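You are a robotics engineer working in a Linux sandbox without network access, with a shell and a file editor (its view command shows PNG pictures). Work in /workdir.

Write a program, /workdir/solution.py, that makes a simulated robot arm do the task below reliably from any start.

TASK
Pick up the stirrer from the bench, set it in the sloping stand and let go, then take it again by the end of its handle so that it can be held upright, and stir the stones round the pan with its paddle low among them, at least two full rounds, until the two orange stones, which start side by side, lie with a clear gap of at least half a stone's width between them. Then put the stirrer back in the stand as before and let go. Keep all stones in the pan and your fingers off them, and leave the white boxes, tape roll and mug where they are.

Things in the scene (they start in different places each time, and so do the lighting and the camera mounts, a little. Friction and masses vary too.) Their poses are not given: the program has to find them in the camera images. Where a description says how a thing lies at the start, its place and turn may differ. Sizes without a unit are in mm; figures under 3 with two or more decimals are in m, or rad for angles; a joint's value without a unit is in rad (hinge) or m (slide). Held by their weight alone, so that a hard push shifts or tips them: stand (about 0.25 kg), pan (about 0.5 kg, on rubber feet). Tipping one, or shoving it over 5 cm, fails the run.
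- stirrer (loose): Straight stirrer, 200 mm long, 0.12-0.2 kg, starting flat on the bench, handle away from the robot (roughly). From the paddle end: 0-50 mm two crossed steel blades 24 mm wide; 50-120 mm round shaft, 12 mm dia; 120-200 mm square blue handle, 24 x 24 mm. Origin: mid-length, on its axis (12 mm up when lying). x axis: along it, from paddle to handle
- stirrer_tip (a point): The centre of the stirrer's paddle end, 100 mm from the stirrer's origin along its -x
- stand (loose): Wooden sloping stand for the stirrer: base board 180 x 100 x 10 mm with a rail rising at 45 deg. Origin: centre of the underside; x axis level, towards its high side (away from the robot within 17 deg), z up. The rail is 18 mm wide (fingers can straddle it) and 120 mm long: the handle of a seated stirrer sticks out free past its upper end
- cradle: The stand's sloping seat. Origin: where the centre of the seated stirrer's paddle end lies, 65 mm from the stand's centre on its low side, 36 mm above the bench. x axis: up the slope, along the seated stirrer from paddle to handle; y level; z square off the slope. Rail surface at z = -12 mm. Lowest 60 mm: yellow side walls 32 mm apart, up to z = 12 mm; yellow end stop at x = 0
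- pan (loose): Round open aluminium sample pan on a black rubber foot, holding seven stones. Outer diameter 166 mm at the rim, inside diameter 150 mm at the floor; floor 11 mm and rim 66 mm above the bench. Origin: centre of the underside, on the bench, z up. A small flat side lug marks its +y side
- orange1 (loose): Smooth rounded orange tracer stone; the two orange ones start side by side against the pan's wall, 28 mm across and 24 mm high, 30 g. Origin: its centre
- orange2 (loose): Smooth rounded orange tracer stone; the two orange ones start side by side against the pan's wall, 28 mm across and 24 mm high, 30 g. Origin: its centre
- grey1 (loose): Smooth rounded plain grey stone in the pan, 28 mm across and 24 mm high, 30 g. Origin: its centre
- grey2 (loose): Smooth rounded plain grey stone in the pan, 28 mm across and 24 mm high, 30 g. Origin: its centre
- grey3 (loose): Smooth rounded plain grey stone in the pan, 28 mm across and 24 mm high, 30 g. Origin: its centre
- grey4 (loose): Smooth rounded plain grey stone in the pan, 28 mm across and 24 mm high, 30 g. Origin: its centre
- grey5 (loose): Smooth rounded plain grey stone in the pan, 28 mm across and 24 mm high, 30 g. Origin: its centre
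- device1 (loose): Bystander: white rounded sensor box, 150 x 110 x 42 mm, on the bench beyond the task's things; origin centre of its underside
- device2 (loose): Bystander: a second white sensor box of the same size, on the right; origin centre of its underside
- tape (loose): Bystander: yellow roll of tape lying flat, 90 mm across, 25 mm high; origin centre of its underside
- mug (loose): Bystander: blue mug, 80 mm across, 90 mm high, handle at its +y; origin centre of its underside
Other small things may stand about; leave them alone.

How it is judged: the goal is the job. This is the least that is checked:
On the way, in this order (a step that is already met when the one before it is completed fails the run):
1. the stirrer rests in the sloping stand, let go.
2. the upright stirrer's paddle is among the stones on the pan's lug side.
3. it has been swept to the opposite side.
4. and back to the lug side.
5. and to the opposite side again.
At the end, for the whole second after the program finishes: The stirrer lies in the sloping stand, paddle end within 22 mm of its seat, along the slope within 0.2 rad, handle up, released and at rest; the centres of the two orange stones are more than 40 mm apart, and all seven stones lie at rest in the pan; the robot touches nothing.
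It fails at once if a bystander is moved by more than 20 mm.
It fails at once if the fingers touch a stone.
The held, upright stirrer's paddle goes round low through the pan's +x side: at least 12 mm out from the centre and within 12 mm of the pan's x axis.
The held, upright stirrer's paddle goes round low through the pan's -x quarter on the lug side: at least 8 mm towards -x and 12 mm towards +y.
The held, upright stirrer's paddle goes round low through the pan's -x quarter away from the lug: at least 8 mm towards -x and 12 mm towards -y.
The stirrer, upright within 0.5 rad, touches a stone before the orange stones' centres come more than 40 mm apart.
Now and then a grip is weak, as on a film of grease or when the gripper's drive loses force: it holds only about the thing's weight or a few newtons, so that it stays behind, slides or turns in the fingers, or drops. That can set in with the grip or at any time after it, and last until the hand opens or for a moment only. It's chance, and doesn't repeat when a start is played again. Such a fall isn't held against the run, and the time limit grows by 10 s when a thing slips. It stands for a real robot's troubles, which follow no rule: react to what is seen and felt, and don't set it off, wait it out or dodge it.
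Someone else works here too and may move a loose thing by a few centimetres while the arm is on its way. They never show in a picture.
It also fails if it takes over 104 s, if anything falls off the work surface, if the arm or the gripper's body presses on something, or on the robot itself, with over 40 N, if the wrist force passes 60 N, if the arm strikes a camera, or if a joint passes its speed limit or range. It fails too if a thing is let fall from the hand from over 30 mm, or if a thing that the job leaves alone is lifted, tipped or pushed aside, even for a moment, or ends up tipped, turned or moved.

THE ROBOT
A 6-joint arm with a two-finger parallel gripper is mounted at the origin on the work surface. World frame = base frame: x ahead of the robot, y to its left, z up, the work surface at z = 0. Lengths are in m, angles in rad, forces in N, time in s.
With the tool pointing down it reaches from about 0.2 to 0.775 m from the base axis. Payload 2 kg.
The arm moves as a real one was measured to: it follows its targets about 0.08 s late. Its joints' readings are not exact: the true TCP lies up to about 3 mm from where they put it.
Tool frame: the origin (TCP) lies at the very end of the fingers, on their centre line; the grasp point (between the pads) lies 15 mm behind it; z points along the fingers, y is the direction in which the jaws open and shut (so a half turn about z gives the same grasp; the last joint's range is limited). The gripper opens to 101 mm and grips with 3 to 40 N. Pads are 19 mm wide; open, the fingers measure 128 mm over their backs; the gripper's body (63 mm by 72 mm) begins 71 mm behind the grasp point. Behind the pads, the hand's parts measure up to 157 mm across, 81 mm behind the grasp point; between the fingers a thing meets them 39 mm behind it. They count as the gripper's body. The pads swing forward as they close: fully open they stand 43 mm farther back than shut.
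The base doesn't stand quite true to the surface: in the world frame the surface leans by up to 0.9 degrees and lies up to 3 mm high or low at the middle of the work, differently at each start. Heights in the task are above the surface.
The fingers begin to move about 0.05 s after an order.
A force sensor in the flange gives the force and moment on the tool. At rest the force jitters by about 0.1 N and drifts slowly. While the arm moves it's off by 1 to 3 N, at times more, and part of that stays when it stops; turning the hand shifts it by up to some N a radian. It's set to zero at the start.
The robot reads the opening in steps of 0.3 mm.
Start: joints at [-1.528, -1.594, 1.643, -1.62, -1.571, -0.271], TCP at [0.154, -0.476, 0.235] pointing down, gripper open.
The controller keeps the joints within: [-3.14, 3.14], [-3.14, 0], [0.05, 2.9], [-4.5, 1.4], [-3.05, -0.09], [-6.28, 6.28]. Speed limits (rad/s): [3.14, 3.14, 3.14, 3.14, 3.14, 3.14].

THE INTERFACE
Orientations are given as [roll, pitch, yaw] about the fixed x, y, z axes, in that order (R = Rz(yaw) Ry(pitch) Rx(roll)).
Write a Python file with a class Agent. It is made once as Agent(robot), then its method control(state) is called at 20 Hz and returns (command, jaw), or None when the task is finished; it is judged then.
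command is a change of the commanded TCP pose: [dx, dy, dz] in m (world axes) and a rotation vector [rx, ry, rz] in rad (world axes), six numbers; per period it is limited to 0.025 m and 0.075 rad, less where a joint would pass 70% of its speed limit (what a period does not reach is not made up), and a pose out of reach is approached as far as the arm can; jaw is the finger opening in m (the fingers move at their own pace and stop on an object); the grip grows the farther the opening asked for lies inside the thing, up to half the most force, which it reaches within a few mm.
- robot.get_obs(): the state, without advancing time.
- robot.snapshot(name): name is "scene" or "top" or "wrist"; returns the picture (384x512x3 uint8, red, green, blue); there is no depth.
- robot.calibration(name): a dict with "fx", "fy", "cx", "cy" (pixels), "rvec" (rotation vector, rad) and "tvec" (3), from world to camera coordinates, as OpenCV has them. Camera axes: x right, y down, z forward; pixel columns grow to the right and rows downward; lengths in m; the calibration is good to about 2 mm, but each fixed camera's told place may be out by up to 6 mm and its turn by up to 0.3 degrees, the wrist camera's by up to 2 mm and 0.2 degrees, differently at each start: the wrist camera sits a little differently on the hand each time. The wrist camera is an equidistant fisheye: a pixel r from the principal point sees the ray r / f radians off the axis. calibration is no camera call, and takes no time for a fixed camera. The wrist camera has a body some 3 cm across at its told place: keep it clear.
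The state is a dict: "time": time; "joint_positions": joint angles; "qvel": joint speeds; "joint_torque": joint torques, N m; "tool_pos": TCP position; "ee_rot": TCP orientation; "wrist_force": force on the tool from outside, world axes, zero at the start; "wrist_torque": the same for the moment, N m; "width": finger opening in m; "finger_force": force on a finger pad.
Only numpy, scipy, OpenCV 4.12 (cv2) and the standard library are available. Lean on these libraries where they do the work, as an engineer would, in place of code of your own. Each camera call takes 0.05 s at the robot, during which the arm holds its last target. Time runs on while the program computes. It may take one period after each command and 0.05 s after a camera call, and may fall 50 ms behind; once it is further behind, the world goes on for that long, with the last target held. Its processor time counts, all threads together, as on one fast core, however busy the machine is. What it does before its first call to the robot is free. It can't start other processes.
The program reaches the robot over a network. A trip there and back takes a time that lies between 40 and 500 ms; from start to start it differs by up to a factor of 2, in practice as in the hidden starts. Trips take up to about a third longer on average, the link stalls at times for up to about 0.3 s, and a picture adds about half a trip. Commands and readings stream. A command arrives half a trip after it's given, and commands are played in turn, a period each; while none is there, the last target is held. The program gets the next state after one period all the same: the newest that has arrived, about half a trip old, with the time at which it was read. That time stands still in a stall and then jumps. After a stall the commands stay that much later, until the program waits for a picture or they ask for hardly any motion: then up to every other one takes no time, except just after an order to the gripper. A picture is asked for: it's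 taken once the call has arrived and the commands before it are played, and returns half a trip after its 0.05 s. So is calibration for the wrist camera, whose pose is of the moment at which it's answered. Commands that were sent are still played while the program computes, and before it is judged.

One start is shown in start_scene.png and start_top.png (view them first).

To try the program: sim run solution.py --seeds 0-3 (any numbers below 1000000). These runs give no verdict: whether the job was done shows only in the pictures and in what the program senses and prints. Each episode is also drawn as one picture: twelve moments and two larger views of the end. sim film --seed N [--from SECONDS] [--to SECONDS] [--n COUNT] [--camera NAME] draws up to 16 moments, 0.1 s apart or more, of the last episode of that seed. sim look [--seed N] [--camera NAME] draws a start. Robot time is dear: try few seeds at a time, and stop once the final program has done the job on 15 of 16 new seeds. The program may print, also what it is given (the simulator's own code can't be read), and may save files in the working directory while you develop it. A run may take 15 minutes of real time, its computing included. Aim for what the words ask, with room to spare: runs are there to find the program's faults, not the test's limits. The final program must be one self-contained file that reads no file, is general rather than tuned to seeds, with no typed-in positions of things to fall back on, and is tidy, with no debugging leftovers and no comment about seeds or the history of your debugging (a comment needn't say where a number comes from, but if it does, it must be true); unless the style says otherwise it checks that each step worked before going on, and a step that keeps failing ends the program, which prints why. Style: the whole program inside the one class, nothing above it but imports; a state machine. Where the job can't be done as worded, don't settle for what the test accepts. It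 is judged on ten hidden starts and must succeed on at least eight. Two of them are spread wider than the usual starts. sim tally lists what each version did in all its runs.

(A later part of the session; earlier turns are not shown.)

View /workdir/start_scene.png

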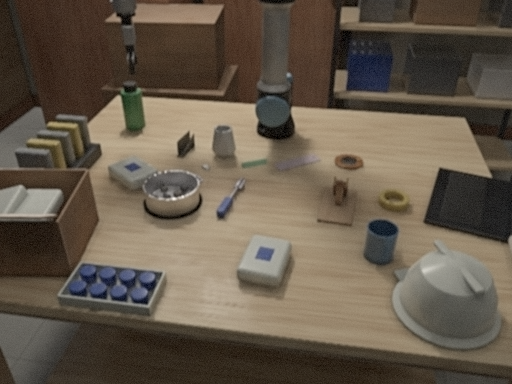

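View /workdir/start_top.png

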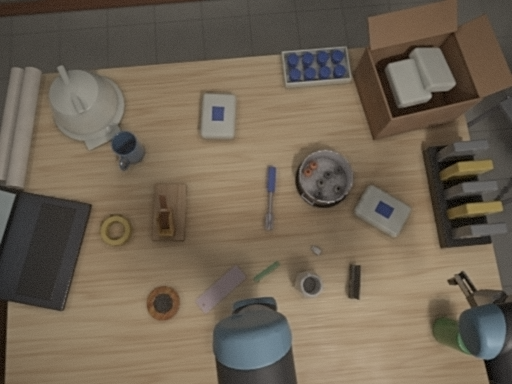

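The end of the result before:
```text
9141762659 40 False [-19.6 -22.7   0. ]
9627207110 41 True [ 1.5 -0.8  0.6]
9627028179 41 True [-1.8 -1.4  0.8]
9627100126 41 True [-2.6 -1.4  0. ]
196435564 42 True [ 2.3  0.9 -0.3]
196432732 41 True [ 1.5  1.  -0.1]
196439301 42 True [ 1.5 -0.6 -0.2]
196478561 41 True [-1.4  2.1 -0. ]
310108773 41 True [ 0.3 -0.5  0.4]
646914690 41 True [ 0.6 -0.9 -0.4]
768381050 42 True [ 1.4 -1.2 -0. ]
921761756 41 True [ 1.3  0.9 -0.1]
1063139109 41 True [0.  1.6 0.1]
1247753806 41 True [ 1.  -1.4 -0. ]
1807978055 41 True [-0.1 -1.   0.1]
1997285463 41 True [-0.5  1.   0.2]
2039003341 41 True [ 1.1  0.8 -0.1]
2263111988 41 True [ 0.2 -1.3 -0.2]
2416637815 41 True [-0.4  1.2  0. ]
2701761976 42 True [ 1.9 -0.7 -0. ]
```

```bash
cd /workdir && cat > fin.sh <<'E'
sim run solution.py --seeds $1 > o.txt; cat o.txt >> final.txt; grep -v 's  stir$' o.txt | sed -E 's/^ +([0-9.]+) s  /@\1 /; s/orange stones ([0-9]+) mm apart/o\1/; s/peaks.*limit\): //' | tr '\n' '~' | sed 's/~@/ | /g' | tr '~' '\n'
E
awk 'length>120' solution.py; md5sum solution.py; bash fin.sh 100-103
```

```text
19d82549fbcd3882ff5831f1e9ae4cda  solution.py
seed 100: ran (79.63 s, 3.04 s of it while the program computed)
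  {'wrist_N': 4.34, 'joint_speed': 0.66}
  printed: | 0.0 survey | 0.0 inspect | 5.4 take | 8.7 slip: the grip has lost force; putting the stirrer back | 10.3 inspect | 12.8 take | 16.9 seat | 23.4 inspect | 26.1 the stirrer lies in the stand | 26.1 take | 29.3 slip: the grip has lost force; putting the stirrer back | 31.2 inspect | 33.7 the stirrer lies in the stand | 33.7 take | 37.7 enter_pan | 41.1 o29 | 45.6 o28 | 47.4 o22 | 51.1 o28 | 56.5 o33 | 57.9 part | 58.4 o34 | 61.7 o75 | 67.0 o76 | 67.0 leave_pan | 69.3 o81 | 69.3 3.0 rounds stirred | 69.3 seat | 75.5 inspect | 78.0 the stirrer lies in the stand | 78.0 finish | 78.0 o76 | 78.0 done
seed 101: ran (63.45 s, 3.52 s of it while the program computed)
  {'wrist_N': 4.16, 'joint_speed': 0.66}
  printed: | 0.0 survey | 0.0 inspect | 5.6 take | 9.8 seat | 16.8 inspect | 19.5 the stirrer lies in the stand | 19.5 take | 23.5 enter_pan | 26.4 o29 | 30.9 o30 | 33.1 o24 | 34.9 o38 | 36.8 o43 | 40.5 o51 | 42.3 o43 | 46.0 o52 | 46.7 part | 47.2 o47 | 50.5 o86 | 50.5 leave_pan | 53.0 o81 | 53.0 3.0 rounds stirred | 53.0 seat | 59.1 inspect | 61.8 the stirrer lies in the stand | 61.8 finish | 61.8 o83 | 61.8 done
seed 102: ran (70.3 s, 3.03 s of it while the program computed)
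  {'wrist_N': 4.32, 'joint_speed': 0.69}; upsets: ['stirrer was moved 26 mm at 3.3 s']
  printed: | 0.0 survey | 0.0 inspect | 5.4 take | 9.7 seat | 16.1 inspect | 18.7 the stirrer lies in the stand | 18.7 take | 22.8 enter_pan | 26.2 o29 | 30.7 o30 | 32.9 o29 | 34.7 o30 | 36.6 o28 | 38.4 o26 | 40.4 o28 | 42.3 o25 | 44.6 part | 45.1 o25 | 48.4 o43 | 50.1 part | 50.5 o44 | 53.9 o83 | 57.6 leave_pan | 60.0 o87 | 60.0 3.1 rounds stirred | 60.0 seat | 66.1 inspect | 68.7 the stirrer lies in the stand | 68.7 finish | 68.7 o88 | 68.7 done
seed 103: ran (62.28 s, 3.02 s of it while the program computed)
  {'wrist_N': 3.89, 'joint_speed': 0.66}; upsets: ['stirrer was moved 18 mm at 3.1 s']
  printed: | 0.0 survey | 0.0 inspect | 5.4 take | 9.3 seat | 15.8 inspect | 18.7 the stirrer lies in the stand | 18.7 take | 22.6 enter_pan | 26.1 o28 | 30.4 o29 | 32.5 o30 | 34.4 o28 | 36.1 o27 | 37.9 o29 | 39.7 o28 | 42.2 part | 42.6 o25 | 46.1 o74 | 49.9 leave_pan | 52.2 o79 | 52.2 2.8 rounds stirred | 52.2 seat | 58.1 inspect | 60.7 the stirrer lies in the stand | 60.7 finish | 60.7 o74 | 60.7 done
seed 100 drawn, picture: /workdir/pics/film_29_100.png
seed 101 drawn, picture: /workdir/pics/film_29_101.png
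seed 102 drawn, picture: /workdir/pics/film_29_102.png
seed 103 drawn, picture: /workdir/pics/film_29_103.png
4 run
```

View /workdir/pics/film_29_100.png

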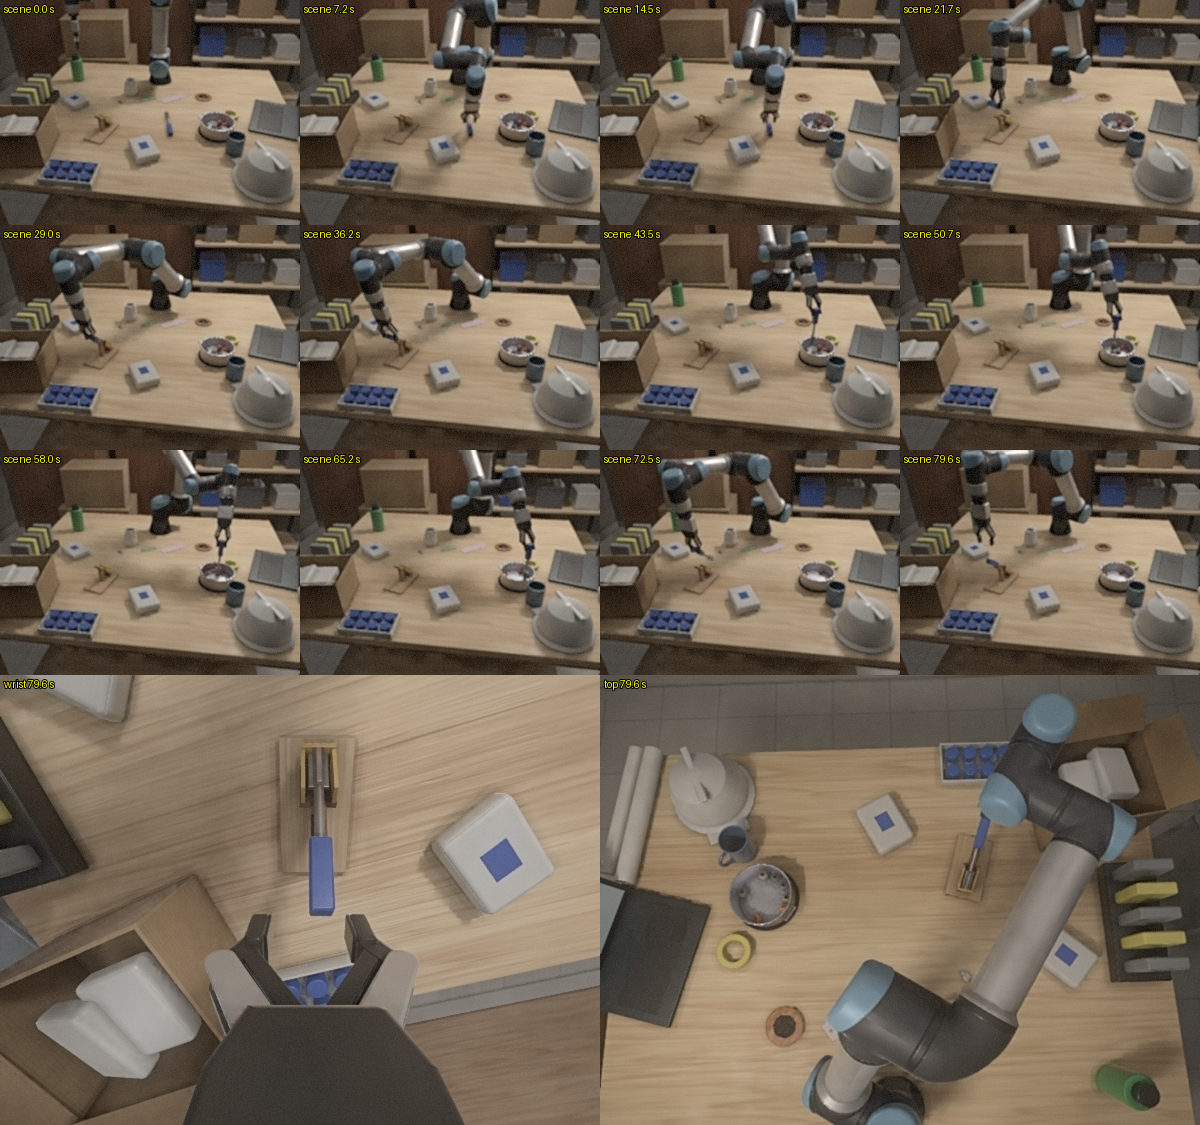

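```bash
cd /workdir && bash fin.sh 104-107
```

```text
seed 104: ran (63.07 s, 2.86 s of it while the program computed)
  {'wrist_N': 4.32, 'joint_speed': 0.68}
  printed: | 0.0 survey | 0.0 inspect | 5.4 take | 9.7 seat | 16.3 inspect | 19.1 the stirrer lies in the stand | 19.1 take | 23.6 enter_pan | 26.4 o28 | 34.2 o29 | 36.2 o29 | 38.1 o42 | 40.1 o37 | 42.0 o31 | 43.8 part | 44.3 o43 | 47.8 o85 | 50.2 o79 | 50.2 leave_pan | 52.6 o79 | 52.6 2.9 rounds stirred | 52.6 seat | 58.6 inspect | 61.3 the stirrer lies in the stand | 61.3 finish | 61.4 o79 | 61.4 done
seed 105: ran (67.84 s, 3.15 s of it while the program computed)
  {'wrist_N': 6.55, 'joint_speed': 0.61}; upsets: ['stirrer was moved 29 mm at 4.0 s']
  printed: | 0.0 survey | 0.0 inspect | 5.6 take | 9.3 seat | 15.9 inspect | 18.5 the stirrer lies in the stand | 18.5 take | 22.1 enter_pan | 22.9 slip: the grip has lost force | 22.9 regrip | 28.0 stopped by a contact | 29.6 enter_pan | 32.2 o29 | 39.8 o43 | 41.5 o48 | 45.1 o37 | 46.8 o45 | 48.5 o38 | 49.3 part | 49.7 o49 | 52.9 o90 | 55.4 o88 | 55.4 leave_pan | 57.8 o88 | 57.8 3.0 rounds stirred | 57.8 seat | 64.0 inspect | 66.3 the stirrer lies in the stand | 66.3 finish | 66.3 o88 | 66.3 done
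seed 106: ran (63.78 s, 3.05 s of it while the program computed)
  {'wrist_N': 4.09, 'joint_speed': 0.65}
  printed: | 0.0 survey | 0.0 inspect | 5.4 take | 9.5 seat | 15.9 inspect | 18.6 the stirrer lies in the stand | 18.6 take | 22.7 enter_pan | 25.4 o30 | 30.0 o28 | 35.4 o32 | 41.0 o32 | 42.2 part | 42.7 o33 | 46.0 o75 | 51.4 o72 | 51.4 leave_pan | 53.8 o75 | 53.8 3.0 rounds stirred | 53.8 seat | 59.7 inspect | 62.1 the stirrer lies in the stand | 62.1 finish | 62.2 o75 | 62.2 done
seed 107: ran (69.15 s, 3.38 s of it while the program computed)
  {'wrist_N': 4.04, 'joint_speed': 0.61}
  printed: | 0.0 survey | 0.0 inspect | 5.6 take | 9.6 seat | 16.2 inspect | 18.8 the stirrer lies in the stand | 18.8 take | 22.7 enter_pan | 26.0 o30 | 30.3 o28 | 33.6 o23 | 35.4 o38 | 40.9 o31 | 41.5 part | 42.0 o29 | 45.3 o52 | 46.9 part | 47.3 o55 | 50.6 o61 | 53.0 o71 | 56.6 o65 | 56.6 leave_pan | 59.1 o66 | 59.1 2.9 rounds stirred | 59.1 seat | 65.0 inspect | 67.5 the stirrer lies in the stand | 67.5 finish | 67.6 o66 | 67.6 done
seed 104 drawn, picture: /workdir/pics/film_33_104.png
seed 105 drawn, picture: /workdir/pics/film_33_105.png
seed 106 drawn, picture: /workdir/pics/film_33_106.png
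seed 107 drawn, picture: /workdir/pics/film_33_107.png
4 run
```

```bash
cd /workdir && sim film --seed 105 --from 22 --to 32 --n 12
```

```bash
cd /workdir && bash fin.sh 108-111
```

```text
picture: /workdir/pics/part_3_105.png
```

```text
seed 108: ran (61.21 s, 3.1 s of it while the program computed)
  {'wrist_N': 4.13, 'joint_speed': 0.64}; upsets: ['stirrer was moved 27 mm at 3.1 s']
  printed: | 0.0 survey | 0.0 inspect | 5.1 take | 9.3 seat | 15.5 inspect | 18.0 the stirrer lies in the stand | 18.0 take | 21.8 enter_pan | 24.5 o29 | 28.6 o29 | 30.4 o30 | 32.2 o30 | 33.9 o32 | 35.6 o32 | 37.5 o31 | 39.2 o31 | 40.6 part | 41.0 o31 | 44.3 o77 | 46.0 o79 | 47.7 o80 | 49.4 o77 | 49.4 leave_pan | 51.5 o79 | 51.5 3.0 rounds stirred | 51.5 seat | 57.2 inspect | 59.6 the stirrer lies in the stand | 59.6 finish | 59.7 o79 | 59.7 done
seed 109: ran (60.76 s, 2.78 s of it while the program computed)
  {'wrist_N': 4.96, 'joint_speed': 0.66}
  printed: | 0.0 survey | 0.0 inspect | 5.1 take | 9.4 seat | 15.6 inspect | 18.2 the stirrer lies in the stand | 18.2 take | 22.1 enter_pan | 24.8 o29 | 29.3 o30 | 30.8 o40 | 32.5 o35 | 34.4 o36 | 38.0 o37 | 39.8 o38 | 41.3 part | 41.9 o35 | 45.2 o80 | 46.7 o76 | 48.5 o78 | 48.5 leave_pan | 50.9 o79 | 50.9 2.9 rounds stirred | 50.9 seat | 56.7 inspect | 59.1 the stirrer lies in the stand | 59.1 finish | 59.2 o80 | 59.2 done
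seed 110: ran (66.93 s, 3.09 s of it while the program computed)
  {'wrist_N': 4.88, 'joint_speed': 0.65}
  printed: | 0.0 survey | 0.0 inspect | 5.3 take | 9.5 seat | 15.9 inspect | 18.5 the stirrer lies in the stand | 18.5 take | 22.5 enter_pan | 25.3 o30 | 29.7 o31 | 30.9 o30 | 32.7 o31 | 34.6 o25 | 36.4 o29 | 38.2 o29 | 41.7 part | 42.1 o38 | 45.4 o39 | 46.9 part | 47.3 o45 | 50.7 o56 | 54.9 o62 | 54.9 leave_pan | 57.2 o59 | 57.2 2.9 rounds stirred | 57.2 seat | 62.8 inspect | 65.3 the stirrer lies in the stand | 65.3 finish | 65.3 o60 | 65.3 done
seed 111: ran (66.44 s, 3.42 s of it while the program computed)
  {'wrist_N': 4.19, 'joint_speed': 0.66}
  printed: | 0.0 survey | 0.0 inspect | 5.5 take | 9.4 seat | 15.7 inspect | 18.2 the stirrer lies in the stand | 18.2 take | 21.9 enter_pan | 24.9 o28 | 29.0 o26 | 34.0 o38 | 39.2 o46 | 40.0 part | 40.4 o44 | 43.6 o63 | 48.6 o46 | 51.0 part | 51.3 o47 | 54.5 o82 | 54.5 leave_pan | 56.8 o85 | 56.8 3.1 rounds stirred | 56.8 seat | 62.5 inspect | 64.9 the stirrer lies in the stand | 64.9 finish | 64.9 o83 | 64.9 done
seed 108 drawn, picture: /workdir/pics/film_37_108.png
seed 109 drawn, picture: /workdir/pics/film_37_109.png
seed 110 drawn, picture: /workdir/pics/film_37_110.png
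seed 111 drawn, picture: /workdir/pics/film_37_111.png
4 run
```

View /workdir/pics/part_3_105.png

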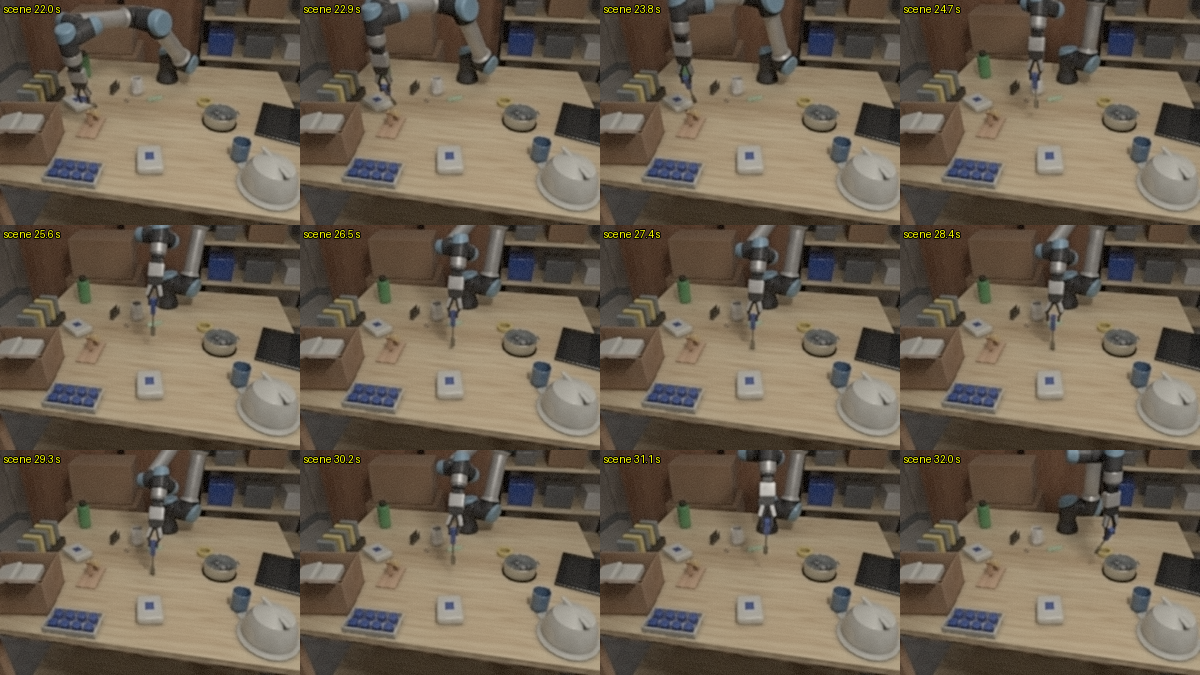

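```bash
cd /workdir && bash fin.sh 112-115; md5sum solution.py; sim tally | tail -4
python3 - <<'E'
import cv2,glob,numpy as np
T=[];W=[]
for s in range(100,116):
    im=cv2.imread(glob.glob(f'/workdir/pics/film_*_{s}.png')[0])
    t=im[675:1125,600:1200][60:330,60:540].copy(); w=im[675:945,215:395].copy()
    o=np.hstack([w,t]); cv2.putText(o,str(s),(5,262),0,.7,(0,255,255),2); T.append(o)
for k in range(2):
    M=np.vstack([np.hstack(T[i:i+2]) for i in range(8*k,8*k+8,2)])
    cv2.imwrite(f'/workdir/end{k}.png',cv2.resize(M,None,fx=1.45,fy=1.45,interpolation=cv2.INTER_CUBIC))
E
```

View /workdir/end0.png

View /workdir/end1.png

```text
seed 112: ran (65.04 s, 3.23 s of it while the program computed)
  {'wrist_N': 4.77, 'joint_speed': 0.6}
  printed: | 0.0 survey | 0.0 inspect | 5.5 take | 9.6 seat | 16.1 inspect | 18.8 the stirrer lies in the stand | 18.8 take | 22.6 enter_pan | 26.3 o29 | 34.6 o26 | 40.3 o40 | 42.7 part | 43.2 o56 | 50.3 o85 | 52.1 leave_pan | 54.6 o93 | 54.6 3.0 rounds stirred | 54.6 seat | 61.0 inspect | 63.4 the stirrer lies in the stand | 63.4 finish | 63.4 o92 | 63.4 done
seed 113: ran (61.48 s, 3.52 s of it while the program computed)
  {'wrist_N': 4.14, 'joint_speed': 0.69}
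  printed: | 0.0 survey | 0.0 inspect | 5.0 take | 9.0 seat | 15.7 inspect | 18.1 the stirrer lies in the stand | 18.1 take | 21.9 enter_pan | 25.0 o29 | 29.1 o27 | 32.8 o28 | 34.6 o25 | 36.4 o26 | 38.1 o32 | 39.9 o42 | 40.6 part | 41.0 o46 | 44.2 o80 | 46.0 o77 | 47.8 o77 | 49.5 o79 | 49.5 leave_pan | 51.8 o83 | 51.8 3.1 rounds stirred | 51.8 seat | 57.5 inspect | 59.9 the stirrer lies in the stand | 59.9 finish | 59.9 o80 | 59.9 done
seed 114: ran (60.87 s, 2.98 s of it while the program computed)
  {'wrist_N': 4.06, 'joint_speed': 0.64}
  printed: | 0.0 survey | 0.0 inspect | 5.2 take | 9.1 seat | 15.5 inspect | 18.0 the stirrer lies in the stand | 18.0 take | 22.0 enter_pan | 25.1 o29 | 29.5 o29 | 32.7 o47 | 34.5 o46 | 36.4 o37 | 38.1 o47 | 39.9 o46 | 41.4 part | 41.8 o46 | 45.2 o82 | 46.7 o79 | 48.5 o80 | 48.5 leave_pan | 50.9 o82 | 50.9 2.9 rounds stirred | 50.9 seat | 56.8 inspect | 59.2 the stirrer lies in the stand | 59.2 finish | 59.3 o82 | 59.3 done
seed 115: ran (79.68 s, 3.75 s of it while the program computed)
  {'wrist_N': 4.93, 'joint_speed': 0.66}
  printed: | 0.0 survey | 0.0 inspect | 5.3 take | 9.5 seat | 16.3 inspect | 18.9 the stirrer lies in the stand | 18.9 take | 23.0 enter_pan | 26.3 o29 | 30.8 o29 | 32.5 o38 | 34.4 o26 | 39.9 o38 | 41.7 o43 | 43.4 part | 43.9 o29 | 47.2 o64 | 48.7 o56 | 50.6 o59 | 52.4 leave_pan | 54.7 o47 | 54.7 3.0 rounds stirred | 54.7 enter_pan | 55.9 o47 | 60.5 o47 | 61.8 o47 | 63.2 part | 63.7 o45 | 67.0 o73 | 67.0 leave_pan | 69.3 o71 | 69.3 3.6 rounds stirred | 69.3 seat | 75.4 inspect | 78.0 the stirrer lies in the stand | 78.0 finish | 78.0 o71 | 78.0 done
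seed 112 drawn, picture: /workdir/pics/film_41_112.png
seed 113 drawn, picture: /workdir/pics/film_41_113.png
seed 114 drawn, picture: /workdir/pics/film_41_114.png
seed 115 drawn, picture: /workdir/pics/film_41_115.png
4 run
19d82549fbcd3882ff5831f1e9ae4cda  solution.py
version 15, dev.py: 1 runs, on seeds 15; peak wrist force 4 N, highest fall 3 mm, largest shift of a thing to be left alone 0 mm
version 16, dev.py: 1 runs, on seeds 14; peak wrist force 4 N, highest fall 36 mm, largest shift of a thing to be left alone 0 mm
version 17, dev.py: 1 runs, on seeds 16; peak wrist force 4 N, highest fall 4 mm, largest shift of a thing to be left alone 0 mm
version 18, solution.py as it stands: 16 runs, on seeds 100-115; peak wrist force 6 N, highest fall 4 mm, largest shift of a thing to be left alone 0 mm
```

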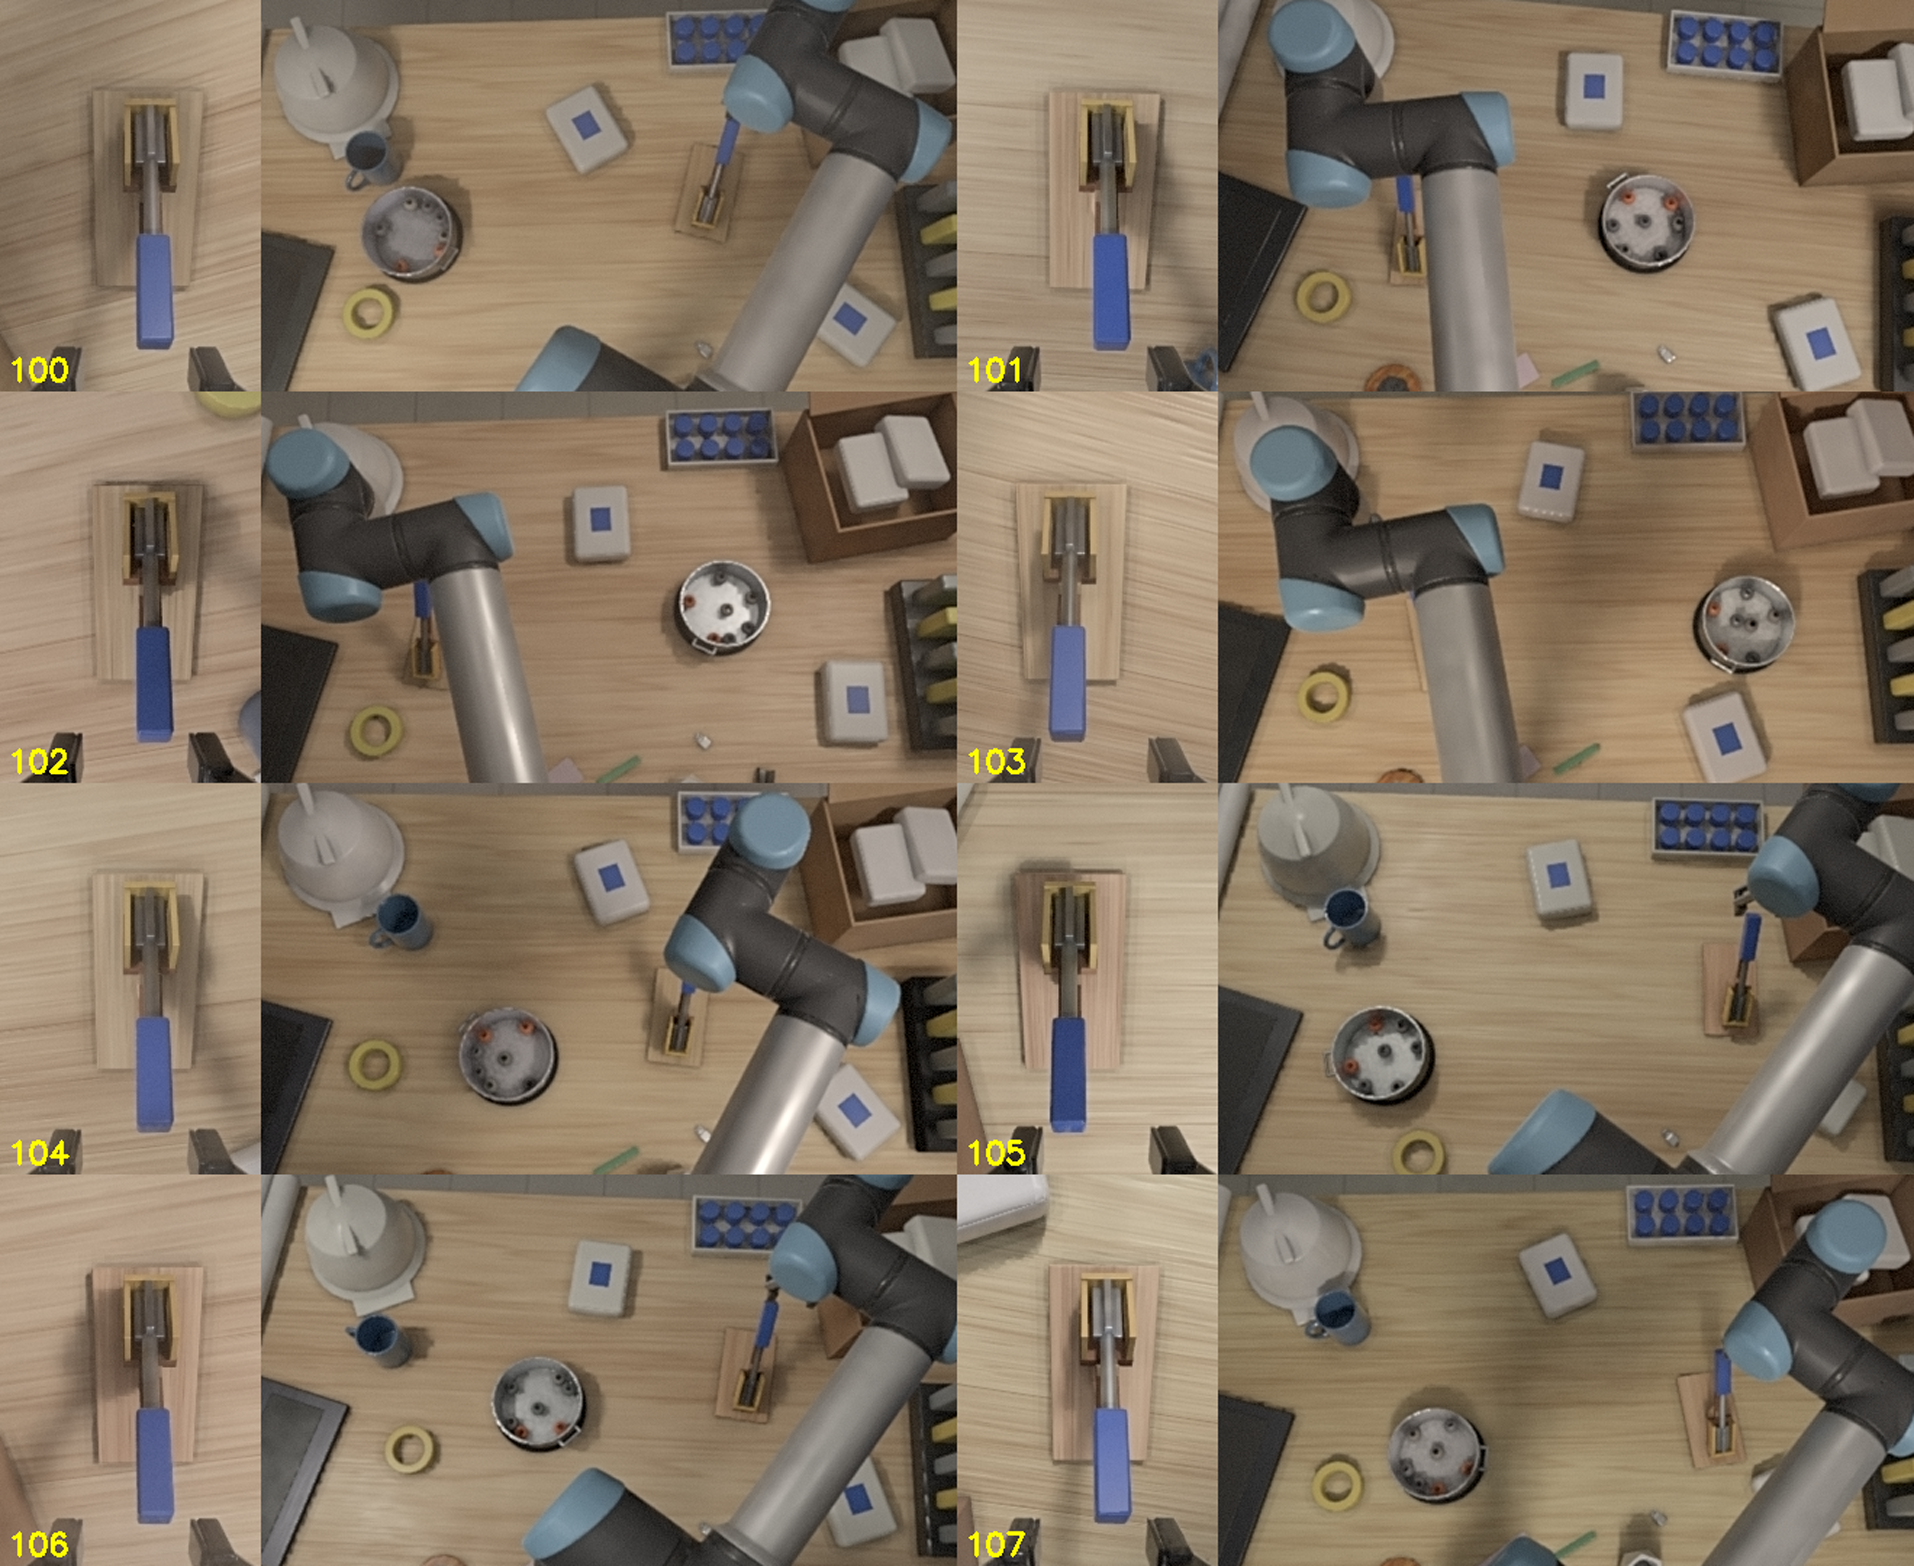

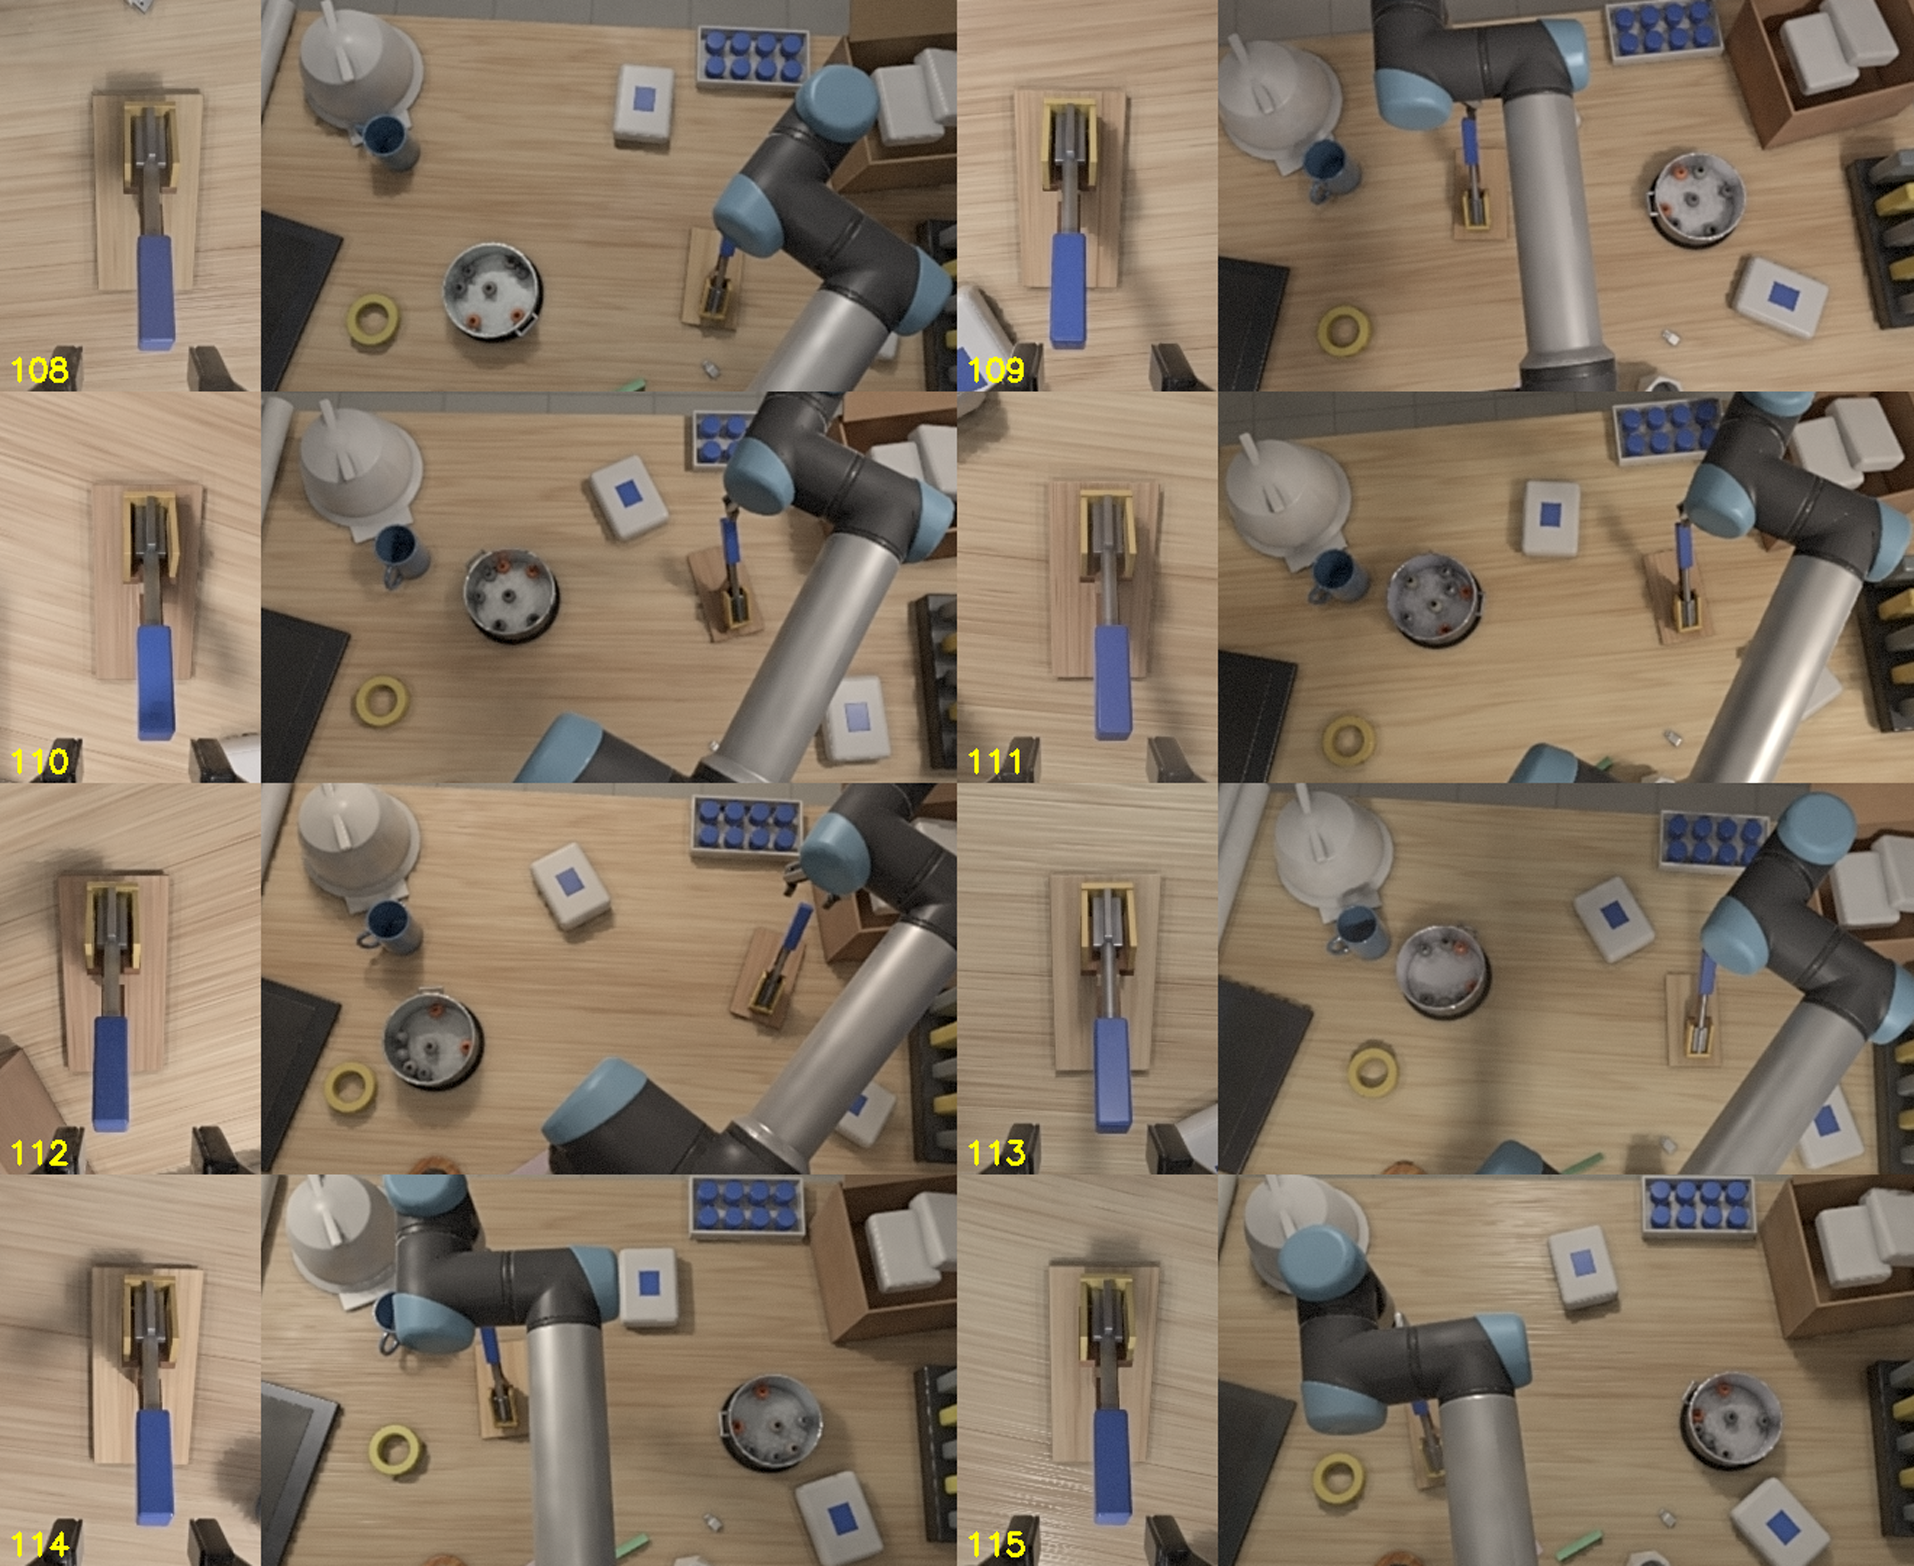

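```bash
cd /workdir && md5sum solution.py; sim tally | tail -1; grep -c ' done$' final.txt; grep -ciE 'giving up' final.txt; grep -niE 'seed|debug|todo|open\(|pickle' solution.py; grep -nE '^[^ ]' solution.py
```

```text
19d82549fbcd3882ff5831f1e9ae4cda  solution.py
version 18, solution.py as it stands: 16 runs, on seeds 100-115; peak wrist force 6 N, highest fall 4 mm, largest shift of a thing to be left alone 0 mm
16
0
1:import copy
2:import itertools
3:from collections import Counter
4:from types import SimpleNamespace
6:import cv2
7:import numpy as np
8:from scipy import ndimage
9:from scipy.cluster.vq import kmeans2
10:from scipy.optimize import least_squares
11:from scipy.spatial.transform import Rotation
14:class Agent:
```

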